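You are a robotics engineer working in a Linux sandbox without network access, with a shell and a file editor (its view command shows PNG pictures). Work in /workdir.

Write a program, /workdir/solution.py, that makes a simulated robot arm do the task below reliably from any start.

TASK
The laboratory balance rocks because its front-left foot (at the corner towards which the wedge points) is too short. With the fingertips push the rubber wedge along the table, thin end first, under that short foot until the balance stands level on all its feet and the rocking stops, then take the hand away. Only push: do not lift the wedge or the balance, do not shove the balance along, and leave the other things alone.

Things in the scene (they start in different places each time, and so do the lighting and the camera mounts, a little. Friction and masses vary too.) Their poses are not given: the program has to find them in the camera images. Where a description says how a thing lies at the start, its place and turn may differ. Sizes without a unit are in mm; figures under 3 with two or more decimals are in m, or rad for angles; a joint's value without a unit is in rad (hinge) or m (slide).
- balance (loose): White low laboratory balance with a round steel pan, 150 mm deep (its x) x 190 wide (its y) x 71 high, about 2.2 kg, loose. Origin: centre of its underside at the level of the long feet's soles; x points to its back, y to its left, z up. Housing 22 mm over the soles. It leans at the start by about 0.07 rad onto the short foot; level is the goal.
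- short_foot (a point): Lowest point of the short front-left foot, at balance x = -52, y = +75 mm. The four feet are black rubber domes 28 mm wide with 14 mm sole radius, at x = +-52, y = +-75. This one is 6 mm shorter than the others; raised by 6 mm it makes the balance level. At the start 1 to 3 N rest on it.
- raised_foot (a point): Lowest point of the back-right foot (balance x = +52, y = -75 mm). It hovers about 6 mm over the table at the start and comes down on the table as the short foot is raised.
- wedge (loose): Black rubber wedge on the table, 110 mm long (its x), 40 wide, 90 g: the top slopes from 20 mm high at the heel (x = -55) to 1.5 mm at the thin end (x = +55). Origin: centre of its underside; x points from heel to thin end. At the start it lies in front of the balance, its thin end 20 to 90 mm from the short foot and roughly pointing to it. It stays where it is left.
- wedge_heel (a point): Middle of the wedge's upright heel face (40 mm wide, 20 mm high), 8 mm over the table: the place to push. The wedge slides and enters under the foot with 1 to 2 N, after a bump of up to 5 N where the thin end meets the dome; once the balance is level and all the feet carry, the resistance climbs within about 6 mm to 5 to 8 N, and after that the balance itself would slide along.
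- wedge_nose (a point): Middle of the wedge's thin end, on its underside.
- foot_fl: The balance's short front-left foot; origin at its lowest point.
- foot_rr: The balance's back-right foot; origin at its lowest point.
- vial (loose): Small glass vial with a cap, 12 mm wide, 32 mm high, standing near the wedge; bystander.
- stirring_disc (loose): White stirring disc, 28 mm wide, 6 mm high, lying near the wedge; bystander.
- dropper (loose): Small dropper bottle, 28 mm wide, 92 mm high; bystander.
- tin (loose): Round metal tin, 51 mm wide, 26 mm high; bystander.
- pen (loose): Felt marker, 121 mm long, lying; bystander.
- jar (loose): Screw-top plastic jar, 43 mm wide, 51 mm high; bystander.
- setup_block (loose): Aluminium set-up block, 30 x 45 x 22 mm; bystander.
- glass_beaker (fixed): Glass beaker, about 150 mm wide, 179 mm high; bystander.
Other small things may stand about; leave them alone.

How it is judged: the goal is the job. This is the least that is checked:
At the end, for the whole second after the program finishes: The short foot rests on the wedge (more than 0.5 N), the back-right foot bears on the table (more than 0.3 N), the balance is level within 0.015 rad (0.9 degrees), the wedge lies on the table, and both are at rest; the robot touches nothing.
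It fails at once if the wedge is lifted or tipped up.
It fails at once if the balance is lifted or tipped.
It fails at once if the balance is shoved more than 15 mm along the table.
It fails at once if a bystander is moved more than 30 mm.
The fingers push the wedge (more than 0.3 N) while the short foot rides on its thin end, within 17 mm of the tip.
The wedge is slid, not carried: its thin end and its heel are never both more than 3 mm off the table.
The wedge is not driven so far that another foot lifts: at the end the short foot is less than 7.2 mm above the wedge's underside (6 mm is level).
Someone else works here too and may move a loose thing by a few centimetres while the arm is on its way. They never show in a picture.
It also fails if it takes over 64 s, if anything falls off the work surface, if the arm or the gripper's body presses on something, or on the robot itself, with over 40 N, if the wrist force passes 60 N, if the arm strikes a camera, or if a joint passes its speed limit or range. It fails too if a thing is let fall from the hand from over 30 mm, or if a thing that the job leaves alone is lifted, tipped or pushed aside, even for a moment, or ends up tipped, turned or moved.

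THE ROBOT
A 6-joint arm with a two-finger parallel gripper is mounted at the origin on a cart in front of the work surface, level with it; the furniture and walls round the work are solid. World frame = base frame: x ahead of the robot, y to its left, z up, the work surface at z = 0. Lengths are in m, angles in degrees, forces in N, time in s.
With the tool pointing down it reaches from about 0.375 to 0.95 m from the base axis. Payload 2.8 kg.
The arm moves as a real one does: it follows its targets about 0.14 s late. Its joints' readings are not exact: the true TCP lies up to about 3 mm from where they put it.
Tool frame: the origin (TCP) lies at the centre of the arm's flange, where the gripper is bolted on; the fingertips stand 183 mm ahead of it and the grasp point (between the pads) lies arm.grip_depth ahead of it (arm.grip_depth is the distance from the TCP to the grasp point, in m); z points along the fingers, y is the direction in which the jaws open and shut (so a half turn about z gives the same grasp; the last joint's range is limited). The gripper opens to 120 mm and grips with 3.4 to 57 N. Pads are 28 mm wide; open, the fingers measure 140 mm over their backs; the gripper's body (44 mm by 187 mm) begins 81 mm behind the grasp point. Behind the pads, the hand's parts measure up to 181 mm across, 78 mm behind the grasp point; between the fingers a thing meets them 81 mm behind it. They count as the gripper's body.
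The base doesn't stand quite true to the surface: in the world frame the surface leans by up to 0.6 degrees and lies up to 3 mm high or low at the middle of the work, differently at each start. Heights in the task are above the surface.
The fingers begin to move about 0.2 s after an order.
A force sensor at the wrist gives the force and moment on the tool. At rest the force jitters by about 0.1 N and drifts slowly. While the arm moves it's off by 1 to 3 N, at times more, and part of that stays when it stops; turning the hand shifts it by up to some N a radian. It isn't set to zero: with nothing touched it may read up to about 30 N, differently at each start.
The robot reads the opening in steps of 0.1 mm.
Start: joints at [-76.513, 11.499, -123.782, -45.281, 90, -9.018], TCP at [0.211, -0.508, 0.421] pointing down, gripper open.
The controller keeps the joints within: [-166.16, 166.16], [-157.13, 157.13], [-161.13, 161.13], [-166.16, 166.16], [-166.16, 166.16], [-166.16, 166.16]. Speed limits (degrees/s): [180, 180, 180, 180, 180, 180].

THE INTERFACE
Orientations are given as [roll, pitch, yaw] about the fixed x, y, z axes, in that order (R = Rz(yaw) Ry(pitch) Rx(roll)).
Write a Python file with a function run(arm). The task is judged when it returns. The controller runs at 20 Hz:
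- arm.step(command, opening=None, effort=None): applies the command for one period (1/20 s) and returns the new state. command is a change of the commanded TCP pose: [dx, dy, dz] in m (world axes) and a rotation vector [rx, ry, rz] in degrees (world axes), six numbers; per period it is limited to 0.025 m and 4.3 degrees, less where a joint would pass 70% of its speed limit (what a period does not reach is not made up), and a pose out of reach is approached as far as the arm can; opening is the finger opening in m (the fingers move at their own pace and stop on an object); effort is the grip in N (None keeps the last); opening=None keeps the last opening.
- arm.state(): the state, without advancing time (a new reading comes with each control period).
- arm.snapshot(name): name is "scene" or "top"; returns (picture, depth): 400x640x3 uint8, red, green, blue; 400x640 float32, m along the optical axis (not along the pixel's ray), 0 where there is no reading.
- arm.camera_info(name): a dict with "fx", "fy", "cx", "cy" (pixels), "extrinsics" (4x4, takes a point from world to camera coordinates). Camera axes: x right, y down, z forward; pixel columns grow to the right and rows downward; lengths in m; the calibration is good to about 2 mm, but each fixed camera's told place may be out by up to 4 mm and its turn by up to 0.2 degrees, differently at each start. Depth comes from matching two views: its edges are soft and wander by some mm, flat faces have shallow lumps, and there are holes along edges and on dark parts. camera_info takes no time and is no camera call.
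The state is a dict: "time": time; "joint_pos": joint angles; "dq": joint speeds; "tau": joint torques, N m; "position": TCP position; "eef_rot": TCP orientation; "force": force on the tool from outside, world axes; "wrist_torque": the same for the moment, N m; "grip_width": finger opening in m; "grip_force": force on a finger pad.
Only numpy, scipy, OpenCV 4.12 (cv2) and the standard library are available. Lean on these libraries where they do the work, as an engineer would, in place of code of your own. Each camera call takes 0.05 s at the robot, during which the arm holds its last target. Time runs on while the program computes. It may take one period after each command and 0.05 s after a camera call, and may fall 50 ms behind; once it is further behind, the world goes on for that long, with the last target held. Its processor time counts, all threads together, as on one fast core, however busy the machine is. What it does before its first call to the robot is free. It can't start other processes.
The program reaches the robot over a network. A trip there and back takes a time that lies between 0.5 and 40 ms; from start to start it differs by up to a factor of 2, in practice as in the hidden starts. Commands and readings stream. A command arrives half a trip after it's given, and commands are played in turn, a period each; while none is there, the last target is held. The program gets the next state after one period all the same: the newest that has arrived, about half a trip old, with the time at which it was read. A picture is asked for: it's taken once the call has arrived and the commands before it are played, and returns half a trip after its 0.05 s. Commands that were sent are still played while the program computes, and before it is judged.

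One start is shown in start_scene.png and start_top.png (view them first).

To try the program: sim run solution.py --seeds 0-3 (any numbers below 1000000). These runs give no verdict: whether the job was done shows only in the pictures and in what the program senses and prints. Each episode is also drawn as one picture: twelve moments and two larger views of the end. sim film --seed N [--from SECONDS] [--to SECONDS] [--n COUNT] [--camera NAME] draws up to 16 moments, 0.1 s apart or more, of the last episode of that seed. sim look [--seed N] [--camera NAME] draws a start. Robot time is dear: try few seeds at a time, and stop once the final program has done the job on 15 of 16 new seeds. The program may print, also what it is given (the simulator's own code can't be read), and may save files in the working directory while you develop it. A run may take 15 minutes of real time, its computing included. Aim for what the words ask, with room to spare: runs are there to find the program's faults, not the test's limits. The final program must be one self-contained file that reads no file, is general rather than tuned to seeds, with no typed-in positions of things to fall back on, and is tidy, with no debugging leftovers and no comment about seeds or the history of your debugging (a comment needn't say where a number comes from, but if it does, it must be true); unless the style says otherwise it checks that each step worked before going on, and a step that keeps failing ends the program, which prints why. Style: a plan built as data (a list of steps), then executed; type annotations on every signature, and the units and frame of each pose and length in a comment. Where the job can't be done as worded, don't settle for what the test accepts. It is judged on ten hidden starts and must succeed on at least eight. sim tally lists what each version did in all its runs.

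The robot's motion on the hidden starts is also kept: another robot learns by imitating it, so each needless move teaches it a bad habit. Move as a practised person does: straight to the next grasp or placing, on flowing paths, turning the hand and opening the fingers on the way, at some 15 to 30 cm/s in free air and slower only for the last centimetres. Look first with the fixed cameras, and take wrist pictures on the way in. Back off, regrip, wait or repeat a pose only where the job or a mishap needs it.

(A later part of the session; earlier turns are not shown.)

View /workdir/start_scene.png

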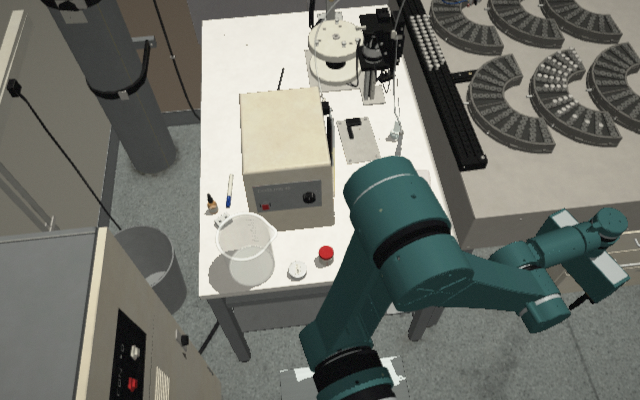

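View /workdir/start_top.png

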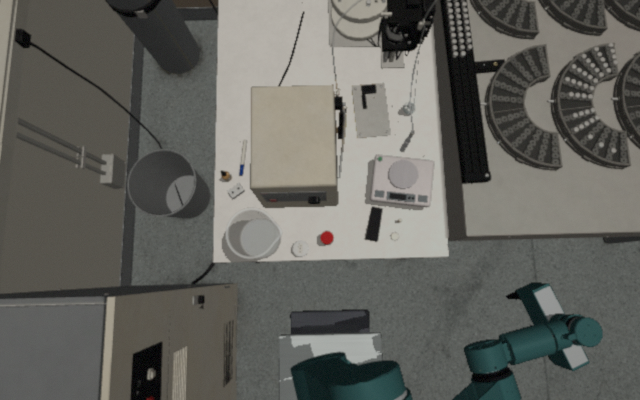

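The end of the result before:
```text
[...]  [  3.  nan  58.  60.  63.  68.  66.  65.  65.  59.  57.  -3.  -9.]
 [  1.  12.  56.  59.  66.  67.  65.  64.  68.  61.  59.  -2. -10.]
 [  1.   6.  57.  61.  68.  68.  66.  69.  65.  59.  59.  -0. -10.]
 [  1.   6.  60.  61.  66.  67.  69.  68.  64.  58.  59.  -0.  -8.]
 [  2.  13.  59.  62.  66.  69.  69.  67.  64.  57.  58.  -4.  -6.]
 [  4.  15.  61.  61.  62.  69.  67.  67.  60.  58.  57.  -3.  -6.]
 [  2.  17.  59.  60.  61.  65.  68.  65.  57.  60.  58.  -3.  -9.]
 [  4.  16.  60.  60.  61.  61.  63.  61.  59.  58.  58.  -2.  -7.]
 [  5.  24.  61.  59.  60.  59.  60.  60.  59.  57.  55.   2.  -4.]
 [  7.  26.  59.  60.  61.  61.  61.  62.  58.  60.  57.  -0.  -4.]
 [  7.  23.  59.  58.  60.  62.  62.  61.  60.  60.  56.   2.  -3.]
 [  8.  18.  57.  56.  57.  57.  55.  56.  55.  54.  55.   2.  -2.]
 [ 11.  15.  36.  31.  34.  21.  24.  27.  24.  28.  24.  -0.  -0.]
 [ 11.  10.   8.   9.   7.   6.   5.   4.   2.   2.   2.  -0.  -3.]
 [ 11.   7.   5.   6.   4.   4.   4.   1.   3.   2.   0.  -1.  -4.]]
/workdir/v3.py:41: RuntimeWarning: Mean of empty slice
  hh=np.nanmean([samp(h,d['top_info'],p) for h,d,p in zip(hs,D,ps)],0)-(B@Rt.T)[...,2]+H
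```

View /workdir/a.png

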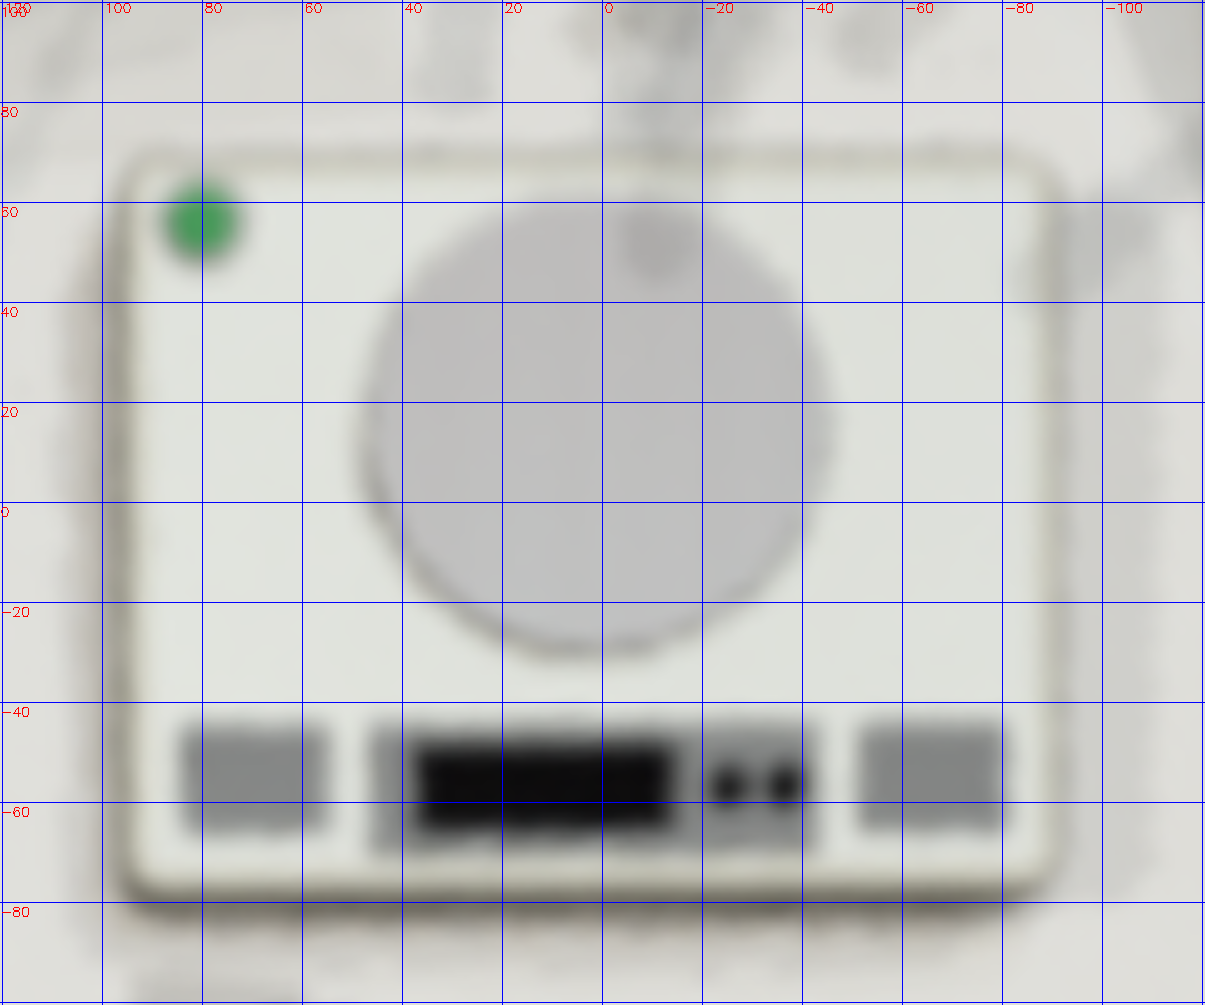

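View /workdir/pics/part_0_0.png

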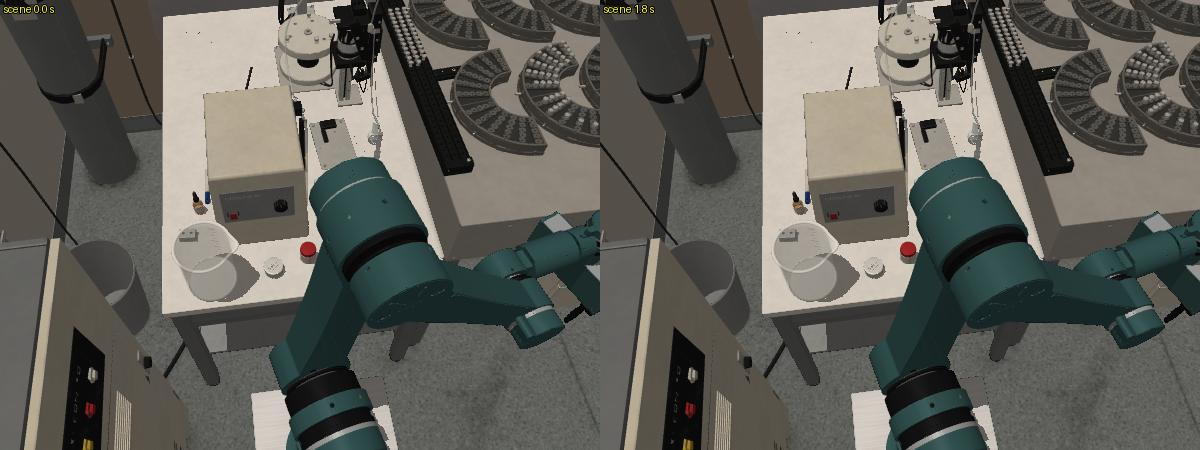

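```bash
cd /workdir; cat > per.py <<'E'
from __future__ import annotations
from dataclasses import dataclass
import cv2
import numpy as np
from scipy import ndimage, optimize, special
from scipy.spatial.transform import Rotation
Array=np.ndarray
SHORT_FOOT=np.array([-0.052,0.075,0.006])
LEAN=Rotation.from_rotvec(0.0702*np.array([-52,-75,0])/np.hypot(52,75)).as_matrix()
DECK=0.061
MARKS=[[(-.051,.0675,.011,.015),(-.051,-.0675,.011,.015),(-.053,0,.013,.045)],[(-.0528,.0098,.0088,.0255),(-.053,-.027,.003,.003),(-.053,-.038,.003,.003)],[(.060,.0785,.0065,.0065)]]
WEDGE=np.array([[x,y,z] for x,top in((-.055,.02),(.055,.0015)) for y in(-.02,.02) for z in(0,top)])
def place(pose,pts):
    c,s=np.cos(pose[2]),np.sin(pose[2])
    return pts@np.array([[c,s,0],[-s,c,0],[0,0,1]])+[pose[0],pose[1],0]
class View:
    def __init__(s,im,z,I):
        s.I=I;s.E=np.array(I['extrinsics']);s.im=im;s.z=z
        s.grey=cv2.cvtColor(im,cv2.COLOR_RGB2GRAY).astype('f4')
        T=np.linalg.inv(s.E);v,u=np.mgrid[:400,:640]
        s.rays=np.stack([(u-I['cx'])/I['fx'],(v-I['cy'])/I['fy'],np.ones(u.shape)],-1)@T[:3,:3].T;s.o=T[:3,3]
        P=s.rays*z[...,None]+s.o;s.P=P
        m=(abs(P[...,2])<.025)&(z>0)&(P[...,0]>.3)
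        A=np.c_[P[m][:,:2],np.ones(m.sum())]; c=np.linalg.lstsq(A,P[m][:,2],rcond=None)[0]
        s.h=np.where(z>0,P[...,2]-P[...,:2]@c[:2]-c[2],np.nan); s.white=np.median(s.grey[m])
    def proj(s,P):
        P=P@s.E[:3,:3].T+s.E[:3,3];I=s.I
        return P[...,:2]/P[...,2:]*[I['fx'],I['fy']]+[I['cx'],I['cy']]
    def onplane(s,m,z): r=s.rays[m]; return s.o+r*((z-s.o[2])/r[:,2:])
def coarse_balance(V):
    m=cv2.morphologyEx(((V.h>.035)&(V.h<.09)).astype('u1'),cv2.MORPH_OPEN,np.ones((5,5),'u1'))
    n,L,st,_=cv2.connectedComponentsWithStats(m)
    for k in range(1,n):
        if st[k,4]>1500:
            c,sz,a=cv2.minAreaRect(V.onplane(L==k,DECK)[:,:2].astype('f4'))
            if abs(min(sz)-.15)<.02 and abs(max(sz)-.19)<.02:
                a=a if sz[0]<sz[1] else a-90
                return np.array([*c,np.radians((a+90)%180-90)])
def fit_balance(V,p0):
    def local(p,r):
        R=Rotation.from_euler('z',p[2]).as_matrix()@LEAN
        o=(V.o-[p[0],p[1],0])@R;d=r@R
        return (o+d*((DECK-o[2])/d[:,2:]))[:,:2]
    p=p0
    for blur in(.004,.0016):
        u,v=V.proj(np.array([p[0],p[1],DECK])).astype(int);sl=np.s_[v-50:v+50,u-50:u+50]
        r=V.rays[sl].reshape(-1,3);q=local(p,r);g=V.grey[sl].ravel()/V.white
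        m=(abs(q[:,0])<.069)&(abs(q[:,1])<.089)&(np.hypot(q[:,0]-.02,q[:,1])>.054)&~(V.h[sl].ravel()>.09)
        r=r[m];g=g[m]
        def res(p):
            q=local(p,r)
            A=np.stack([np.ones(len(q))]+[sum(special.ndtr((a-abs(q[:,0]-x))/blur)*special.ndtr((b-abs(q[:,1]-y))/blur) for x,y,a,b in grp) for grp in MARKS],1)
            return A@np.linalg.lstsq(A,g,rcond=None)[0]-g
        o=optimize.least_squares(res,p,x_scale=[.001,.001,.01],xtol=1e-4,ftol=1e-4);p=o.x
    return p,1-np.var(o.fun)/np.var(g)
def coarse_wedge(V,foot):
    m=((V.grey<.5*V.white)&~(abs(V.h)>.04)).astype('u1')
    n,L,st,ce=cv2.connectedComponentsWithStats(cv2.morphologyEx(m,cv2.MORPH_OPEN,np.ones((5,5),'u1')))
    for k in range(1,n):
        if 250<st[k,4]<700:
            c,sz,a=cv2.minAreaRect(V.onplane(L==k,.008)[:,:2].astype('f4'))
            if abs(min(sz)-.04)<.012 and abs(max(sz)-.11)<.02 and np.linalg.norm(c-foot[:2])<.22:
                a=np.radians(a if sz[0]>sz[1] else a-90)
                if (foot[:2]-c)@[np.cos(a),np.sin(a)]<0:a+=np.pi
                return np.array([*c,(a+np.pi)%(2*np.pi)-np.pi])
def fit_wedge(V,p0):
    W=V.proj(place(p0,WEDGE)).astype('f4');hull=cv2.convexHull(W,returnPoints=False).ravel()
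    m=np.zeros((400,640),'u1');cv2.fillConvexPoly(m,np.round(W[hull]).astype('i4'),1);dark=np.median(V.grey[m>0])
    m=(cv2.dilate(m,np.ones((7,7),'u1'))>0)&~(V.h>.04)
    v,u=np.nonzero(m);px=np.c_[u,v];g=np.clip((V.grey[m]-dark)/(V.white-dark),0,.6)
    def res(p):
        c=V.proj(place(p,WEDGE[hull]));e=np.roll(c,-1,0)-c;nrm=np.c_[e[:,1],-e[:,0]]/np.linalg.norm(e,axis=1)[:,None]
        d=(px@nrm.T-(c*nrm).sum(1)).max(1)
        return np.minimum(special.ndtr((d-p[3])/.6),.6)-g
    o=optimize.least_squares(res,[*p0,0],x_scale=[.001,.001,.01,.3],xtol=1e-4,ftol=1e-4,loss='soft_l1',f_scale=.1)
    return o.x[:3],1-np.var(o.fun)/np.var(g),o.x[3]
def look(im,z,I):
    V=View(im,z,I);b,q=fit_balance(V,coarse_balance(V));foot=place(b,LEAN@SHORT_FOOT)
    w,qw,dil=fit_wedge(V,coarse_wedge(V,foot));return b,foot,w,(q,qw,dil)
if __name__=='__main__':
    import pickle,glob,time
    np.set_printoptions(precision=2,suppress=True,linewidth=200)
    for f in sorted(glob.glob('data/g*.pkl')):
        d=pickle.load(open(f,'rb'))
        for s in d['top'][:2]:
            t=time.time();b,foot,w,q=look(*s,d['top_info']);t=time.time()-t
            r=foot[:2]-w[:2];c,s=np.cos(w[2]),np.sin(w[2])
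            print(b*[1e3,1e3,57.3],w*[1e3,1e3,57.3],'foot ahead of nose, left',np.array([r@[c,s]-.055,r@[-s,c]])*1e3,np.array(q),round(t,3))
E
python3 per.py
```

```text
[ 669.89 -184.59   15.76] [ 490.39 -158.74   11.92] foot ahead of nose, left [58.2   9.08] [ 0.95  0.99 -0.53] 1.153
[ 669.89 -184.6    15.77] [ 490.4  -158.75   11.9 ] foot ahead of nose, left [58.19  9.13] [ 0.95  0.99 -0.53] 0.339
[ 640.15 -218.64   -5.22] [ 497.12 -122.85  -11.06] foot ahead of nose, left [44.2   2.85] [ 0.98  0.98 -0.46] 0.576
[ 640.14 -218.63   -5.23] [ 497.12 -122.85  -11.03] foot ahead of nose, left [44.21  2.8 ] [ 0.98  0.98 -0.46] 0.163
[ 632.91 -238.72  -24.09] [ 497.32 -128.77  -16.17] foot ahead of nose, left [64.52 13.75] [ 0.98  0.98 -0.43] 0.401
[ 632.92 -238.75  -24.1 ] [ 497.32 -128.77  -16.17] foot ahead of nose, left [64.56 13.72] [ 0.98  0.98 -0.42] 0.119
[ 657.57 -231.54  -14.13] [ 529.93 -135.44   -7.97] foot ahead of nose, left [40.93  2.81] [ 0.96  0.99 -0.61] 0.149
[ 657.56 -231.53  -14.15] [ 529.91 -135.41   -7.97] foot ahead of nose, left [40.96  2.81] [ 0.96  0.99 -0.62] 0.1
[ 621.56 -213.23  -12.  ] [ 469.9  -116.6    -6.26] foot ahead of nose, left [61.89  0.45] [ 0.98  0.99 -0.58] 0.467
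[ 621.56 -213.21  -11.98] [ 469.91 -116.6    -6.25] foot ahead of nose, left [61.86  0.44] [ 0.98  0.99 -0.58] 0.151
[ 625.53 -215.65  -17.82] [ 502.54 -113.97   -9.86] foot ahead of nose, left [42.32  2.49] [ 0.98  0.99 -0.57] 0.671
[ 625.53 -215.66  -17.82] [ 502.55 -113.96   -9.83] foot ahead of nose, left [42.31  2.43] [ 0.98  0.99 -0.57] 0.122
[ 689.07 -243.84   -5.08] [ 513.57 -166.11   -2.4 ] foot ahead of nose, left [75.    7.16] [ 0.97  0.98 -0.34] 0.114
[ 689.07 -243.81   -5.08] [ 513.75 -166.1    -2.42] foot ahead of nose, left [74.81  7.21] [ 0.97  0.99 -0.34] 0.14
[ 626.87 -197.11    3.84] [ 480.4  -129.33   -1.56] foot ahead of nose, left [34.25  6.11] [ 0.98  0.99 -0.56] 0.103
[ 626.88 -197.12    3.83] [ 480.4  -129.35   -1.56] foot ahead of nose, left [34.28  6.12] [ 0.98  0.99 -0.56] 0.098
```

```bash
cd /workdir; sed '/^if __name__/,$d' per.py > base.py; cat base.py - > e1.py <<'E'
import pickle
def run(arm):
    log=[];pics=[]
    b,foot,w,q=look(*arm.snapshot('top'),arm.camera_info('top'))
    s=arm.state();print(s['time'],s['position'],s['eef_rot'])
    cur=[s['position'].copy(),Rotation.from_euler('xyz',s['eef_rot'],degrees=True)]
    def step(p,R,op=None):
        s=arm.step(np.r_[p-cur[0],(R*cur[1].inv()).as_rotvec(degrees=True)],opening=op);cur[:]=p,R;log.append((p,R.as_euler('xyz',degrees=True),s))
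    def go(tip,yaw,tilt,T,op=None):
        R=Rotation.from_euler('xyz',[np.pi,-np.radians(tilt),yaw]);R0=cur[1];t0=cur[0]+R0.apply([0,0,.183]);rv=(R*R0.inv()).as_rotvec();n=int(T*20)
        for i in range(1,n+1):
            u=i/n;u=u**3*(10-15*u+6*u*u);Ri=Rotation.from_rotvec(rv*u)*R0
            step(t0+(tip-t0)*u-Ri.apply([0,0,.183]),Ri,op)
        for i in range(10):step(*cur)
        s=log[-1][2];print(s['time'],s['position']-cur[0],s['eef_rot'],log[-1][1],s['joint_pos'],s['force'])
        pics.append((s,arm.snapshot('top'),arm.snapshot('scene')))
    tip=place(w,np.array([-.055-.03,0,.05]))
    go(tip+[0,-.1,.05],w[2],0,2.5,.016)
    go(tip,w[2],0,1.5)
    go(tip,w[2],12,1.5)
    go(tip,w[2],25,1.5)
    go(tip,w[2],0,1.5)
    go(place(w,np.array([0,0,.05])),w[2],0,6)
    pickle.dump((log,pics,arm.camera_info('top'),arm.camera_info('scene')),open('data/e1.pk','wb'))
E
sim run e1.py --seeds 0; cat > v4.py <<'E'
import pickle,numpy as np,cv2
log,pics,I,J=pickle.load(open('data/e1.pk','rb'))
a=[cv2.resize(p[1][0][130:330,300:500,::-1],None,fx=3,fy=3,interpolation=cv2.INTER_CUBIC) for p in pics]
cv2.imwrite('a.png',np.vstack([np.hstack(a[:3]),np.hstack(a[3:])]))
a=[cv2.resize(p[2][0][100:350,270:520,::-1],None,fx=2.4,fy=2.4,interpolation=cv2.INTER_CUBIC) for p in pics]
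cv2.imwrite('b.png',np.vstack([np.hstack(a[:3]),np.hstack(a[3:])]))
E
python3 v4.py; python3 -c "import matplotlib"; ls pics
```

View /workdir/a.png

View /workdir/b.png

```text
seed 0: ran (19.97 s, 0.17 s of it while the program computed)
  peaks (forces smoothed over 0.04 s; joint_speed as a share of its limit): {'wrist_N': 1.0, 'joint_speed': 0.31}
  printed:
    0.2333 [ 0.21000807 -0.50584452  0.41727357] [-179.90018804    0.62830314  -67.49294719]
    3.2333 [ 0.00033969 -0.00218011  0.00384659] [179.91663391  -0.61291251  11.91458285] [-180.            0.           11.92194202] [ -44.45918896   27.82985564 -138.08261383  -76.32131002   90.46418148
      -56.37166979] [  2.81709576   6.10747552 -11.26731129]
    5.3917 [ 0.00057571 -0.00234092  0.00402884] [179.90898522  -0.66300581  11.91234917] [-180.            0.           11.92194202] [ -34.87912985   37.84809592 -145.42386942  -93.79224403   90.42092158
      -46.78904129] [  2.60643077   6.29751225 -11.0825418 ]
    7.55 [ 0.00057782 -0.00225914  0.00399837] [179.88806896 -12.63245529  11.92601234] [-180.          -12.           11.92194202] [ -40.09242956   47.50887117 -150.07919075 -115.5297993    99.85617643
      -51.3201931 ] [  2.89634126   6.45302188 -11.02788956]
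    9.7 [ 0.00058137 -0.00225618  0.00400889] [179.88456706 -25.63519564  11.93505247] [-180.          -25.           11.92194202] [ -46.54791193   61.76195123 -152.30603856 -138.25301208  111.57783143
      -55.74022457] [  2.8851195    6.17234702 -11.0622893 ]
    11.85 [ 0.00020308 -0.00215109  0.00371232] [179.94660724  -0.61151887  11.91762278] [-180.            0.           11.92194202] [ -34.8851281    37.87644879 -145.47735161  -93.81132427   90.409245
      -46.80083196] [  2.69544814   6.21519301 -10.90607024]
    18.5 [ 0.00052419 -0.00227768  0.00393361] [179.88984099  -0.61877881  11.92097687] [-180.            0.           11.92194202] [ -27.80183515   38.45208503 -134.06044692  -83.05886859   90.3107104
      -39.72073578] [  2.51752881   6.03744303 -11.06226825]
seed 0 drawn, picture: /workdir/pics/film_9_0.png
1 run
film_9_0.png
part_0_0.png
Traceback (most recent call last):
  File "<string>", line 1, in <module>
    import matplotlib
ModuleNotFoundError: No module named 'matplotlib'
```

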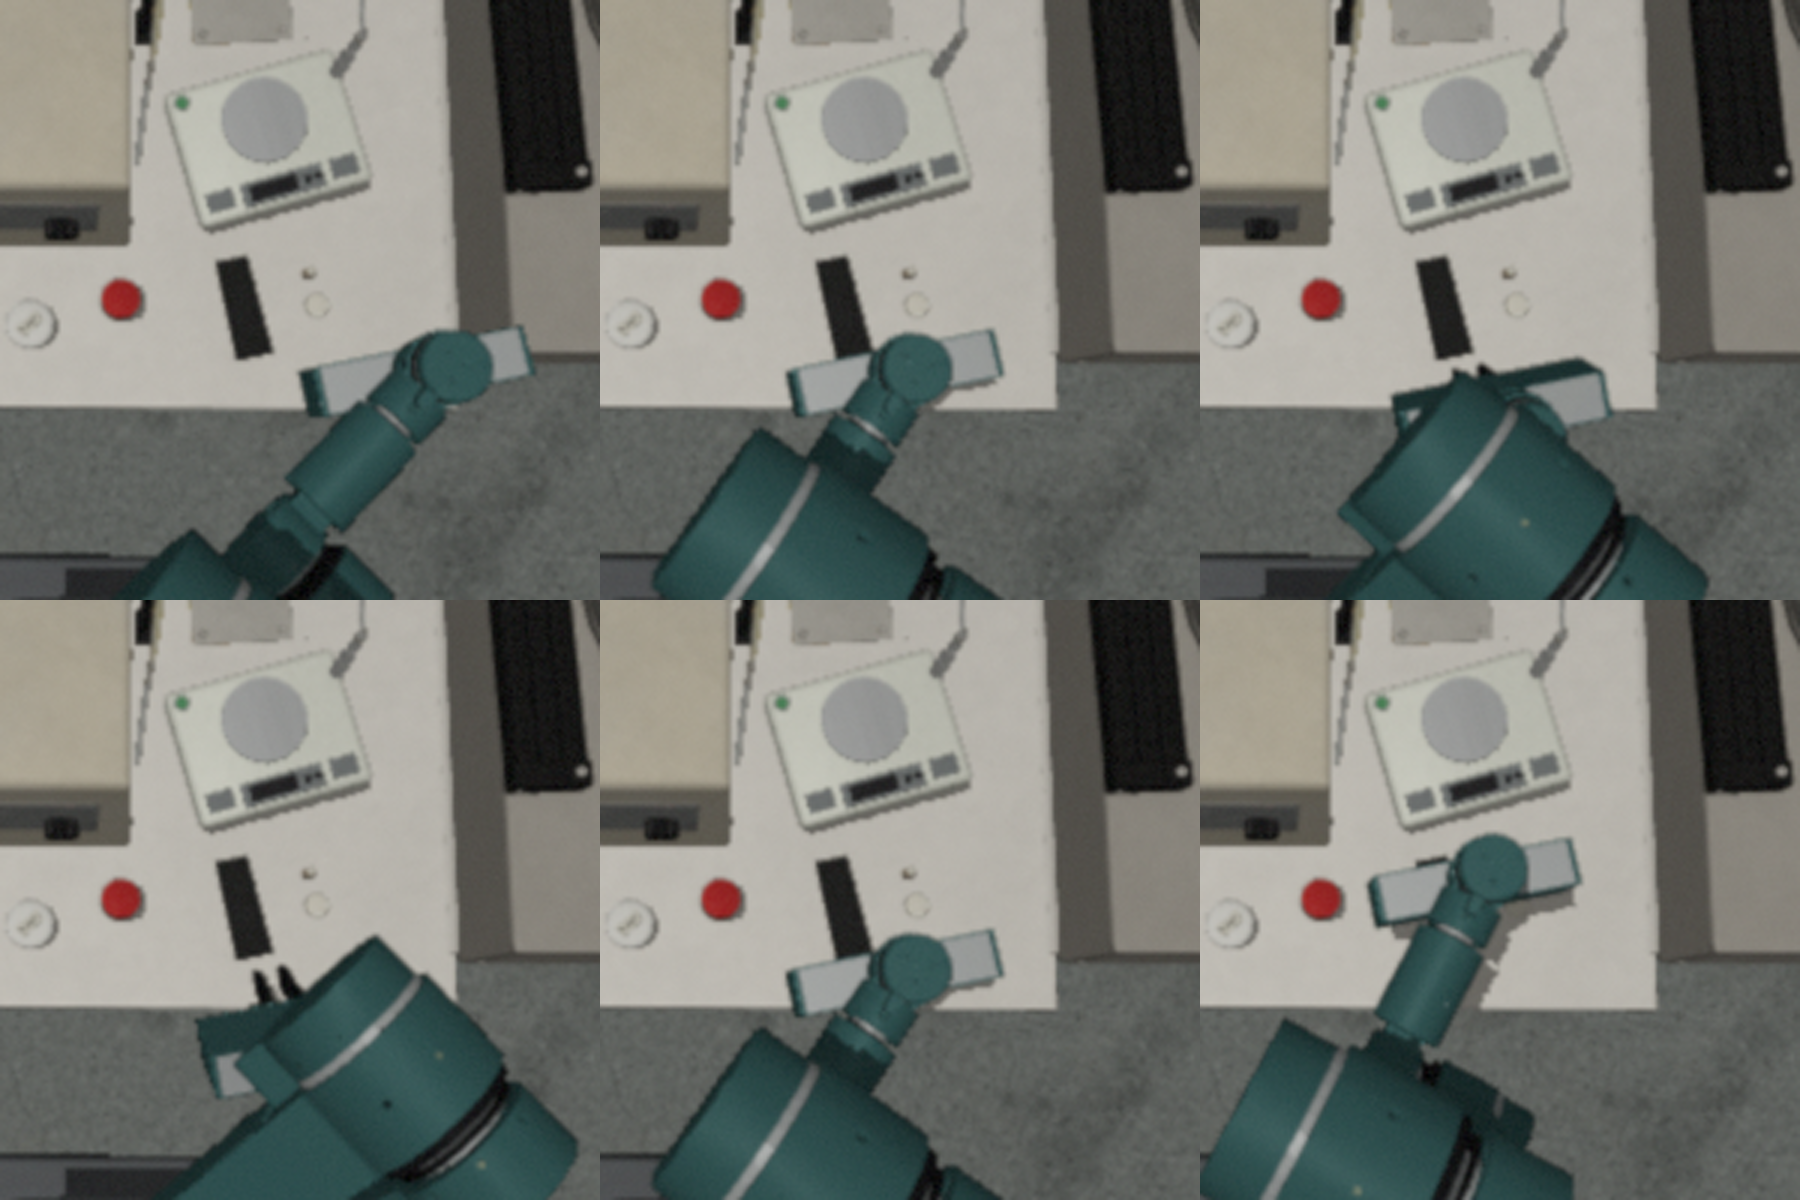

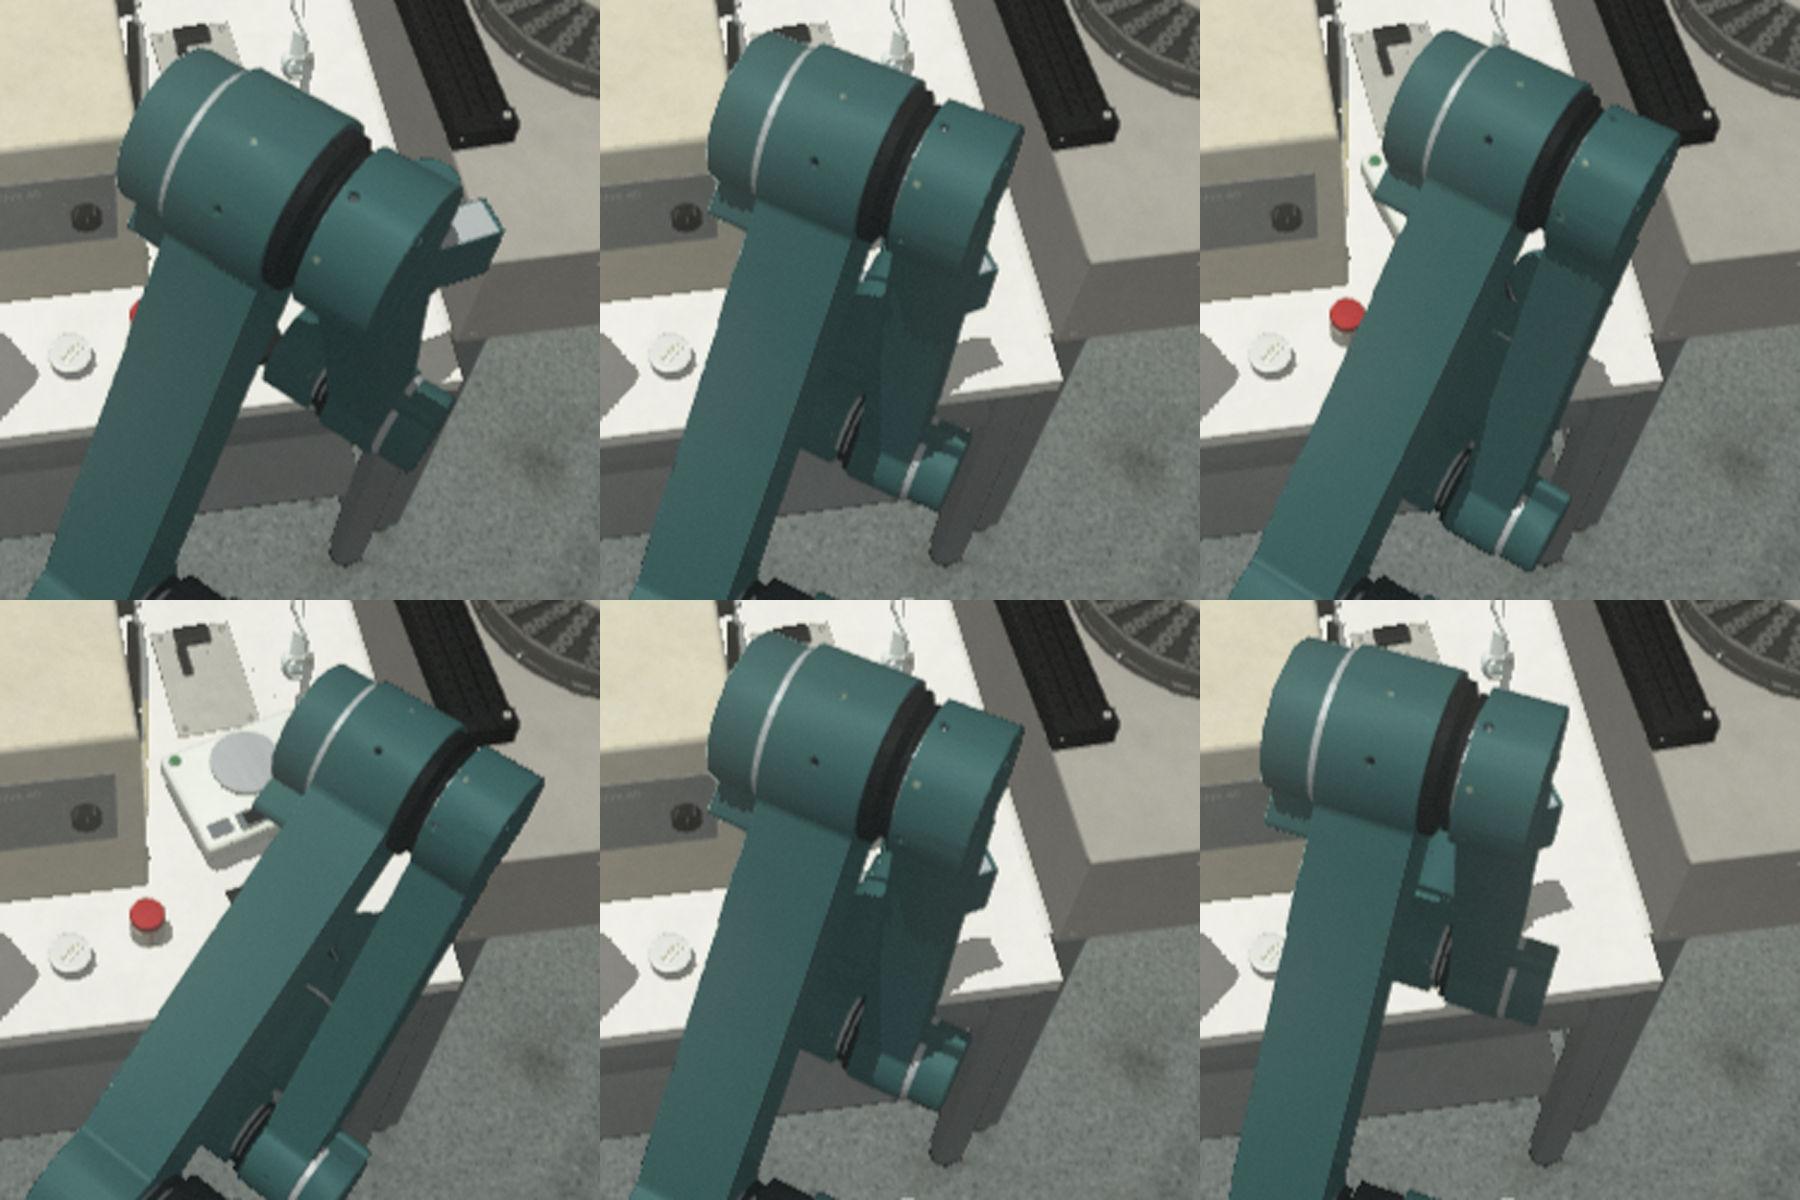

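```bash
cd /workdir; python3 - <<'E'
import pickle,numpy as np,glob
np.set_printoptions(precision=2,suppress=True,linewidth=200)
for f in sorted(glob.glob('data/g*.pkl')):
    s=pickle.load(open(f,'rb'))['state'];print(s['position']*1e3,s['eef_rot'])
log,pics,I,J=pickle.load(open('data/e1.pk','rb'))
for p,e,s in log[:100:3]+log[-130::3]: print(round(s['time'],2),p*1e3,(s['position']-p)*1e3,s['force'],s['wrist_torque'],round(s['grip_width'],4))
E
```

View /workdir/pics/film_9_0.png

```text
[ 209.99 -505.8   417.12] [-179.9     0.65  -67.49]
[ 209.95 -505.83  417.13] [-179.9     0.65  -67.5 ]
[ 210.09 -506.12  414.44] [-179.85    0.94  -67.49]
[ 210.11 -506.12  414.43] [-179.85    0.94  -67.49]
[ 210.04 -506.15  414.44] [-179.85    0.94  -67.5 ]
[ 210.49 -507.77  420.14] [-179.95    0.28  -67.49]
[ 210.04 -506.15  414.44] [-179.85    0.94  -67.5 ]
[ 210.1  -506.11  414.44] [-179.85    0.94  -67.49]
0.28 [ 210.02 -505.83  417.26] [-0.02  0.   -0.05] [  3.52   6.24 -10.92] [ 0.21 -0.02  0.06] 0.1201
0.43 [ 210.91 -504.81  416.67] [-0.9  -1.02  0.56] [  3.36   6.41 -10.91] [ 0.2  -0.01  0.06] 0.1201
0.58 [ 214.38 -500.79  414.32] [-4.32 -5.04  3.05] [  2.48   6.65 -11.57] [0.21 0.02 0.06] 0.0958
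0.73 [ 221.51 -492.55  409.5 ] [ -7.4  -11.6    9.68] [  2.61   5.7  -10.38] [0.17 0.   0.06] 0.0538
0.88 [ 232.71 -479.59  401.92] [-11.06 -15.55  12.03] [  2.52   5.94 -11.28] [0.19 0.   0.05] 0.0194
1.03 [ 247.81 -462.09  391.69] [-14.95 -20.05  16.29] [  3.37   7.06 -10.16] [0.2  0.01 0.06] 0.0161
1.18 [ 266.21 -440.73  379.21] [-18.53 -24.23  21.72] [  3.59   5.87 -10.36] [ 0.18 -0.    0.06] 0.016
1.33 [ 286.98 -416.58  365.1 ] [-21.23 -27.57  23.62] [  1.65   6.75 -11.29] [0.18 0.01 0.04] 0.016
1.48 [ 308.97 -390.99  350.14] [-22.58 -29.66  24.69] [  3.45   6.99 -10.23] [ 0.17 -0.01  0.04] 0.016
1.63 [ 330.92 -365.39  335.18] [-22.63 -30.2   24.84] [ 3.25  6.55 -9.67] [ 0.16 -0.01  0.02] 0.016
1.78 [ 351.59 -341.27  321.07] [-21.34 -29.12  24.05] [  1.09   7.24 -11.55] [ 0.16 -0.03  0.02] 0.016
1.93 [ 369.86 -319.95  308.58] [-18.84 -26.53  22.4 ] [  4.23   6.65 -10.54] [ 0.16 -0.04  0.01] 0.016
2.08 [ 384.81 -302.48  298.35] [-15.36 -22.66  20.03] [  2.67   6.42 -11.07] [ 0.15 -0.05  0.  ] 0.016
2.23 [ 395.87 -289.56  290.78] [-11.21 -17.93  17.19] [  2.79   7.02 -10.75] [ 0.15 -0.06 -0.  ] 0.016
2.38 [ 402.91 -281.33  285.95] [ -6.9 -12.8  13.9] [  2.52   5.93 -11.43] [ 0.14 -0.08 -0.01] 0.016
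2.53 [ 406.34 -277.33  283.61] [-3.48 -7.74  8.85] [  1.5    6.23 -10.78] [ 0.13 -0.08 -0.01] 0.016
2.68 [ 407.21 -276.31  283.01] [-0.98 -4.04  5.53] [  2.78   6.41 -11.44] [ 0.12 -0.08 -0.01] 0.016
2.83 [ 407.22 -276.3   283.  ] [ 0.08 -2.56  4.27] [  2.84   6.38 -10.98] [ 0.11 -0.07 -0.02] 0.016
2.98 [ 407.22 -276.3   283.  ] [ 0.26 -2.3   4.  ] [  2.81   6.19 -10.9 ] [ 0.11 -0.07 -0.02] 0.016
3.13 [ 407.22 -276.3   283.  ] [ 0.32 -2.22  3.89] [  2.77   6.29 -11.16] [ 0.11 -0.07 -0.02] 0.016
3.44 [ 407.22 -276.26  282.98] [ 0.37 -2.16  3.82] [  2.88   6.26 -11.01] [ 0.11 -0.07 -0.02] 0.016
3.59 [ 407.22 -274.37  282.04] [ 0.44 -3.95  4.68] [  2.67   6.32 -11.08] [ 0.11 -0.07 -0.03] 0.016
3.74 [ 407.22 -267.62  278.66] [ 1.37 -9.51  8.15] [  2.88   5.56 -10.81] [ 0.08 -0.1  -0.02] 0.016
3.89 [ 407.22 -255.31  272.51] [  0.99 -14.75  10.48] [  3.01   6.01 -11.39] [ 0.1  -0.07 -0.02] 0.016
4.04 [ 407.22 -238.65  264.18] [  0.86 -19.23  12.55] [  2.76   6.   -10.3 ] [ 0.09 -0.07 -0.02] 0.016
4.19 [ 407.22 -220.07  254.88] [  0.91 -21.58  13.59] [  3.34   5.24 -10.79] [ 0.11 -0.07 -0.02] 0.016
4.34 [ 407.22 -202.46  246.08] [  1.02 -21.1   13.27] [  2.35   5.83 -11.57] [ 0.11 -0.07 -0.03] 0.016
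4.49 [ 407.22 -188.48  239.09] [  1.08 -17.72  11.49] [  2.91   6.99 -11.36] [ 0.12 -0.08 -0.02] 0.016
4.64 [ 407.22 -179.85  234.77] [  1.04 -12.34   8.75] [  3.4    6.47 -11.22] [ 0.13 -0.07 -0.01] 0.016
4.79 [ 407.22 -176.56  233.13] [ 0.85 -6.71  5.99] [  2.6    6.25 -11.33] [ 0.13 -0.07 -0.02] 0.016
4.94 [ 407.22 -176.3   233.  ] [ 0.75 -3.26  4.4 ] [  3.04   6.48 -10.88] [ 0.12 -0.07 -0.02] 0.016
5.09 [ 407.22 -176.3   233.  ] [ 0.7  -2.53  4.18] [  2.74   6.29 -11.15] [ 0.11 -0.08 -0.02] 0.016
5.24 [ 407.22 -176.3   233.  ] [ 0.63 -2.39  4.11] [  2.68   6.08 -10.94] [ 0.11 -0.08 -0.02] 0.016
5.39 [ 407.22 -176.3   233.  ] [ 0.58 -2.34  4.03] [  2.61   6.3  -11.08] [ 0.11 -0.07 -0.02] 0.016
12.05 [ 407.22 -176.3   233.  ] [ 0.43 -2.2   3.87] [  2.75   6.37 -11.19] [ 0.11 -0.08 -0.02] 0.016
12.2 [ 407.25 -176.29  233.  ] [ 0.46 -2.23  3.91] [  2.98   6.33 -11.  ] [ 0.11 -0.08 -0.02] 0.016
12.35 [ 407.37 -176.26  233.  ] [ 0.4  -2.27  3.92] [  2.97   6.38 -11.15] [ 0.11 -0.08 -0.03] 0.016
12.5 [ 407.65 -176.21  233.  ] [ 0.26 -2.31  3.93] [  2.94   6.43 -10.98] [ 0.11 -0.08 -0.02] 0.016
12.65 [ 408.12 -176.11  233.  ] [ 0.07 -2.36  3.93] [  2.92   6.44 -10.96] [ 0.12 -0.08 -0.02] 0.016
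12.8 [ 408.82 -175.96  233.  ] [-0.17 -2.41  3.93] [  2.81   6.6  -10.98] [ 0.12 -0.08 -0.02] 0.016
12.95 [ 409.79 -175.75  233.  ] [-0.45 -2.47  3.93] [  2.77   6.19 -10.94] [ 0.11 -0.08 -0.02] 0.016
13.1 [ 411.04 -175.49  233.  ] [-0.74 -2.52  3.92] [  2.99   6.49 -11.14] [ 0.11 -0.08 -0.02] 0.016
13.25 [ 412.59 -175.16  233.  ] [-1.06 -2.59  3.92] [  2.77   6.28 -10.92] [ 0.1  -0.07 -0.02] 0.016
13.4 [ 414.44 -174.77  233.  ] [-1.37 -2.66  3.92] [  2.6    6.24 -10.97] [ 0.12 -0.06 -0.02] 0.016
13.55 [ 416.58 -174.32  233.  ] [-1.69 -2.72  3.92] [  2.44   6.6  -10.95] [ 0.12 -0.07 -0.02] 0.016
13.7 [ 419.01 -173.81  233.  ] [-2.   -2.78  3.91] [  2.71   6.17 -11.07] [ 0.11 -0.08 -0.02] 0.016
13.85 [ 421.72 -173.24  233.  ] [-2.29 -2.84  3.91] [  2.51   6.32 -10.81] [ 0.11 -0.08 -0.02] 0.016
14.0 [ 424.68 -172.61  233.  ] [-2.57 -2.9   3.9 ] [  2.48   6.65 -10.5 ] [ 0.13 -0.07 -0.02] 0.016
14.15 [ 427.87 -171.94  233.  ] [-2.82 -2.95  3.9 ] [  2.51   6.91 -10.96] [ 0.11 -0.07 -0.02] 0.016
14.3 [ 431.26 -171.22  233.  ] [-3.04 -2.99  3.9 ] [  2.68   6.54 -10.85] [ 0.11 -0.07 -0.02] 0.016
14.45 [ 434.83 -170.47  233.  ] [-3.23 -3.03  3.89] [  2.59   6.27 -11.14] [ 0.12 -0.08 -0.01] 0.016
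14.6 [ 438.53 -169.69  233.  ] [-3.38 -3.07  3.91] [  2.63   6.47 -10.96] [ 0.11 -0.07 -0.02] 0.016
14.75 [ 442.34 -168.88  233.  ] [-3.49 -3.1   3.98] [  2.55   6.12 -10.95] [ 0.11 -0.07 -0.02] 0.016
14.9 [ 446.21 -168.07  233.  ] [-3.54 -3.13  4.1 ] [  2.37   6.   -11.16] [ 0.11 -0.07 -0.02] 0.016
15.05 [ 450.11 -167.24  233.  ] [-3.55 -3.15  4.28] [  2.44   5.98 -10.58] [ 0.11 -0.07 -0.02] 0.016
15.2 [ 453.99 -166.42  233.  ] [-3.5  -3.17  4.51] [  2.64   6.02 -10.92] [ 0.11 -0.07 -0.02] 0.016
15.35 [ 457.82 -165.61  233.  ] [-3.41 -3.19  4.79] [  2.85   5.92 -11.27] [ 0.11 -0.07 -0.02] 0.016
15.5 [ 461.56 -164.82  233.  ] [-3.27 -3.2   5.12] [  2.72   6.01 -10.73] [ 0.12 -0.07 -0.02] 0.016
15.65 [ 465.18 -164.06  233.  ] [-3.08 -3.21  5.49] [  3.29   5.76 -11.21] [ 0.12 -0.08 -0.02] 0.016
15.8 [ 468.63 -163.33  233.  ] [-2.98 -3.15  5.08] [  2.73   6.6  -11.13] [ 0.12 -0.07 -0.02] 0.016
15.95 [ 471.9  -162.64  233.  ] [-2.91 -3.02  4.34] [  2.76   6.7  -11.06] [ 0.13 -0.08 -0.01] 0.016
16.1 [ 474.94 -162.    233.  ] [-2.72 -2.95  4.05] [  3.07   6.38 -10.88] [ 0.11 -0.08 -0.02] 0.016
16.25 [ 477.73 -161.41  233.  ] [-2.48 -2.88  3.95] [  2.85   6.02 -10.9 ] [ 0.11 -0.07 -0.02] 0.016
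16.4 [ 480.25 -160.88  233.  ] [-2.21 -2.81  3.91] [  2.12   5.96 -10.8 ] [ 0.11 -0.07 -0.02] 0.016
16.55 [ 482.5 -160.4  233. ] [-1.93 -2.78  3.9 ] [  2.53   6.39 -11.02] [ 0.1  -0.07 -0.02] 0.016
16.7 [ 484.44 -159.99  233.  ] [-1.62 -2.72  3.9 ] [  2.44   6.54 -11.09] [ 0.12 -0.07 -0.02] 0.016
16.85 [ 486.09 -159.65  233.  ] [-1.3  -2.65  3.9 ] [  2.8    6.31 -10.85] [ 0.11 -0.07 -0.02] 0.016
17.0 [ 487.44 -159.36  233.  ] [-0.98 -2.58  3.91] [  2.74   6.06 -10.94] [ 0.1  -0.08 -0.02] 0.016
17.15 [ 488.5  -159.14  233.  ] [-0.67 -2.52  3.91] [  2.54   6.3  -10.72] [ 0.12 -0.08 -0.03] 0.016
17.3 [ 489.29 -158.97  233.  ] [-0.38 -2.46  3.92] [  2.46   6.18 -10.98] [ 0.12 -0.08 -0.02] 0.016
17.45 [ 489.83 -158.85  233.  ] [-0.11 -2.4   3.92] [  2.58   6.1  -11.03] [ 0.1  -0.07 -0.02] 0.016
17.6 [ 490.17 -158.78  233.  ] [ 0.12 -2.35  3.92] [  2.58   5.99 -11.39] [ 0.1  -0.08 -0.02] 0.016
17.75 [ 490.33 -158.75  233.  ] [ 0.31 -2.32  3.93] [  2.52   6.11 -11.25] [ 0.1  -0.07 -0.02] 0.016
17.9 [ 490.39 -158.74  233.  ] [ 0.44 -2.29  3.93] [  2.48   6.3  -11.12] [ 0.1  -0.07 -0.02] 0.016
18.05 [ 490.39 -158.74  233.  ] [ 0.5  -2.28  3.93] [  2.6    6.16 -11.11] [ 0.11 -0.07 -0.02] 0.016
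18.2 [ 490.39 -158.74  233.  ] [ 0.52 -2.28  3.93] [  2.58   6.23 -11.19] [ 0.11 -0.07 -0.02] 0.016
18.35 [ 490.39 -158.74  233.  ] [ 0.52 -2.27  3.93] [  2.58   6.17 -11.2 ] [ 0.11 -0.07 -0.02] 0.016
18.5 [ 490.39 -158.74  233.  ] [ 0.52 -2.28  3.93] [  2.52   6.04 -11.06] [ 0.11 -0.07 -0.02] 0.016
```

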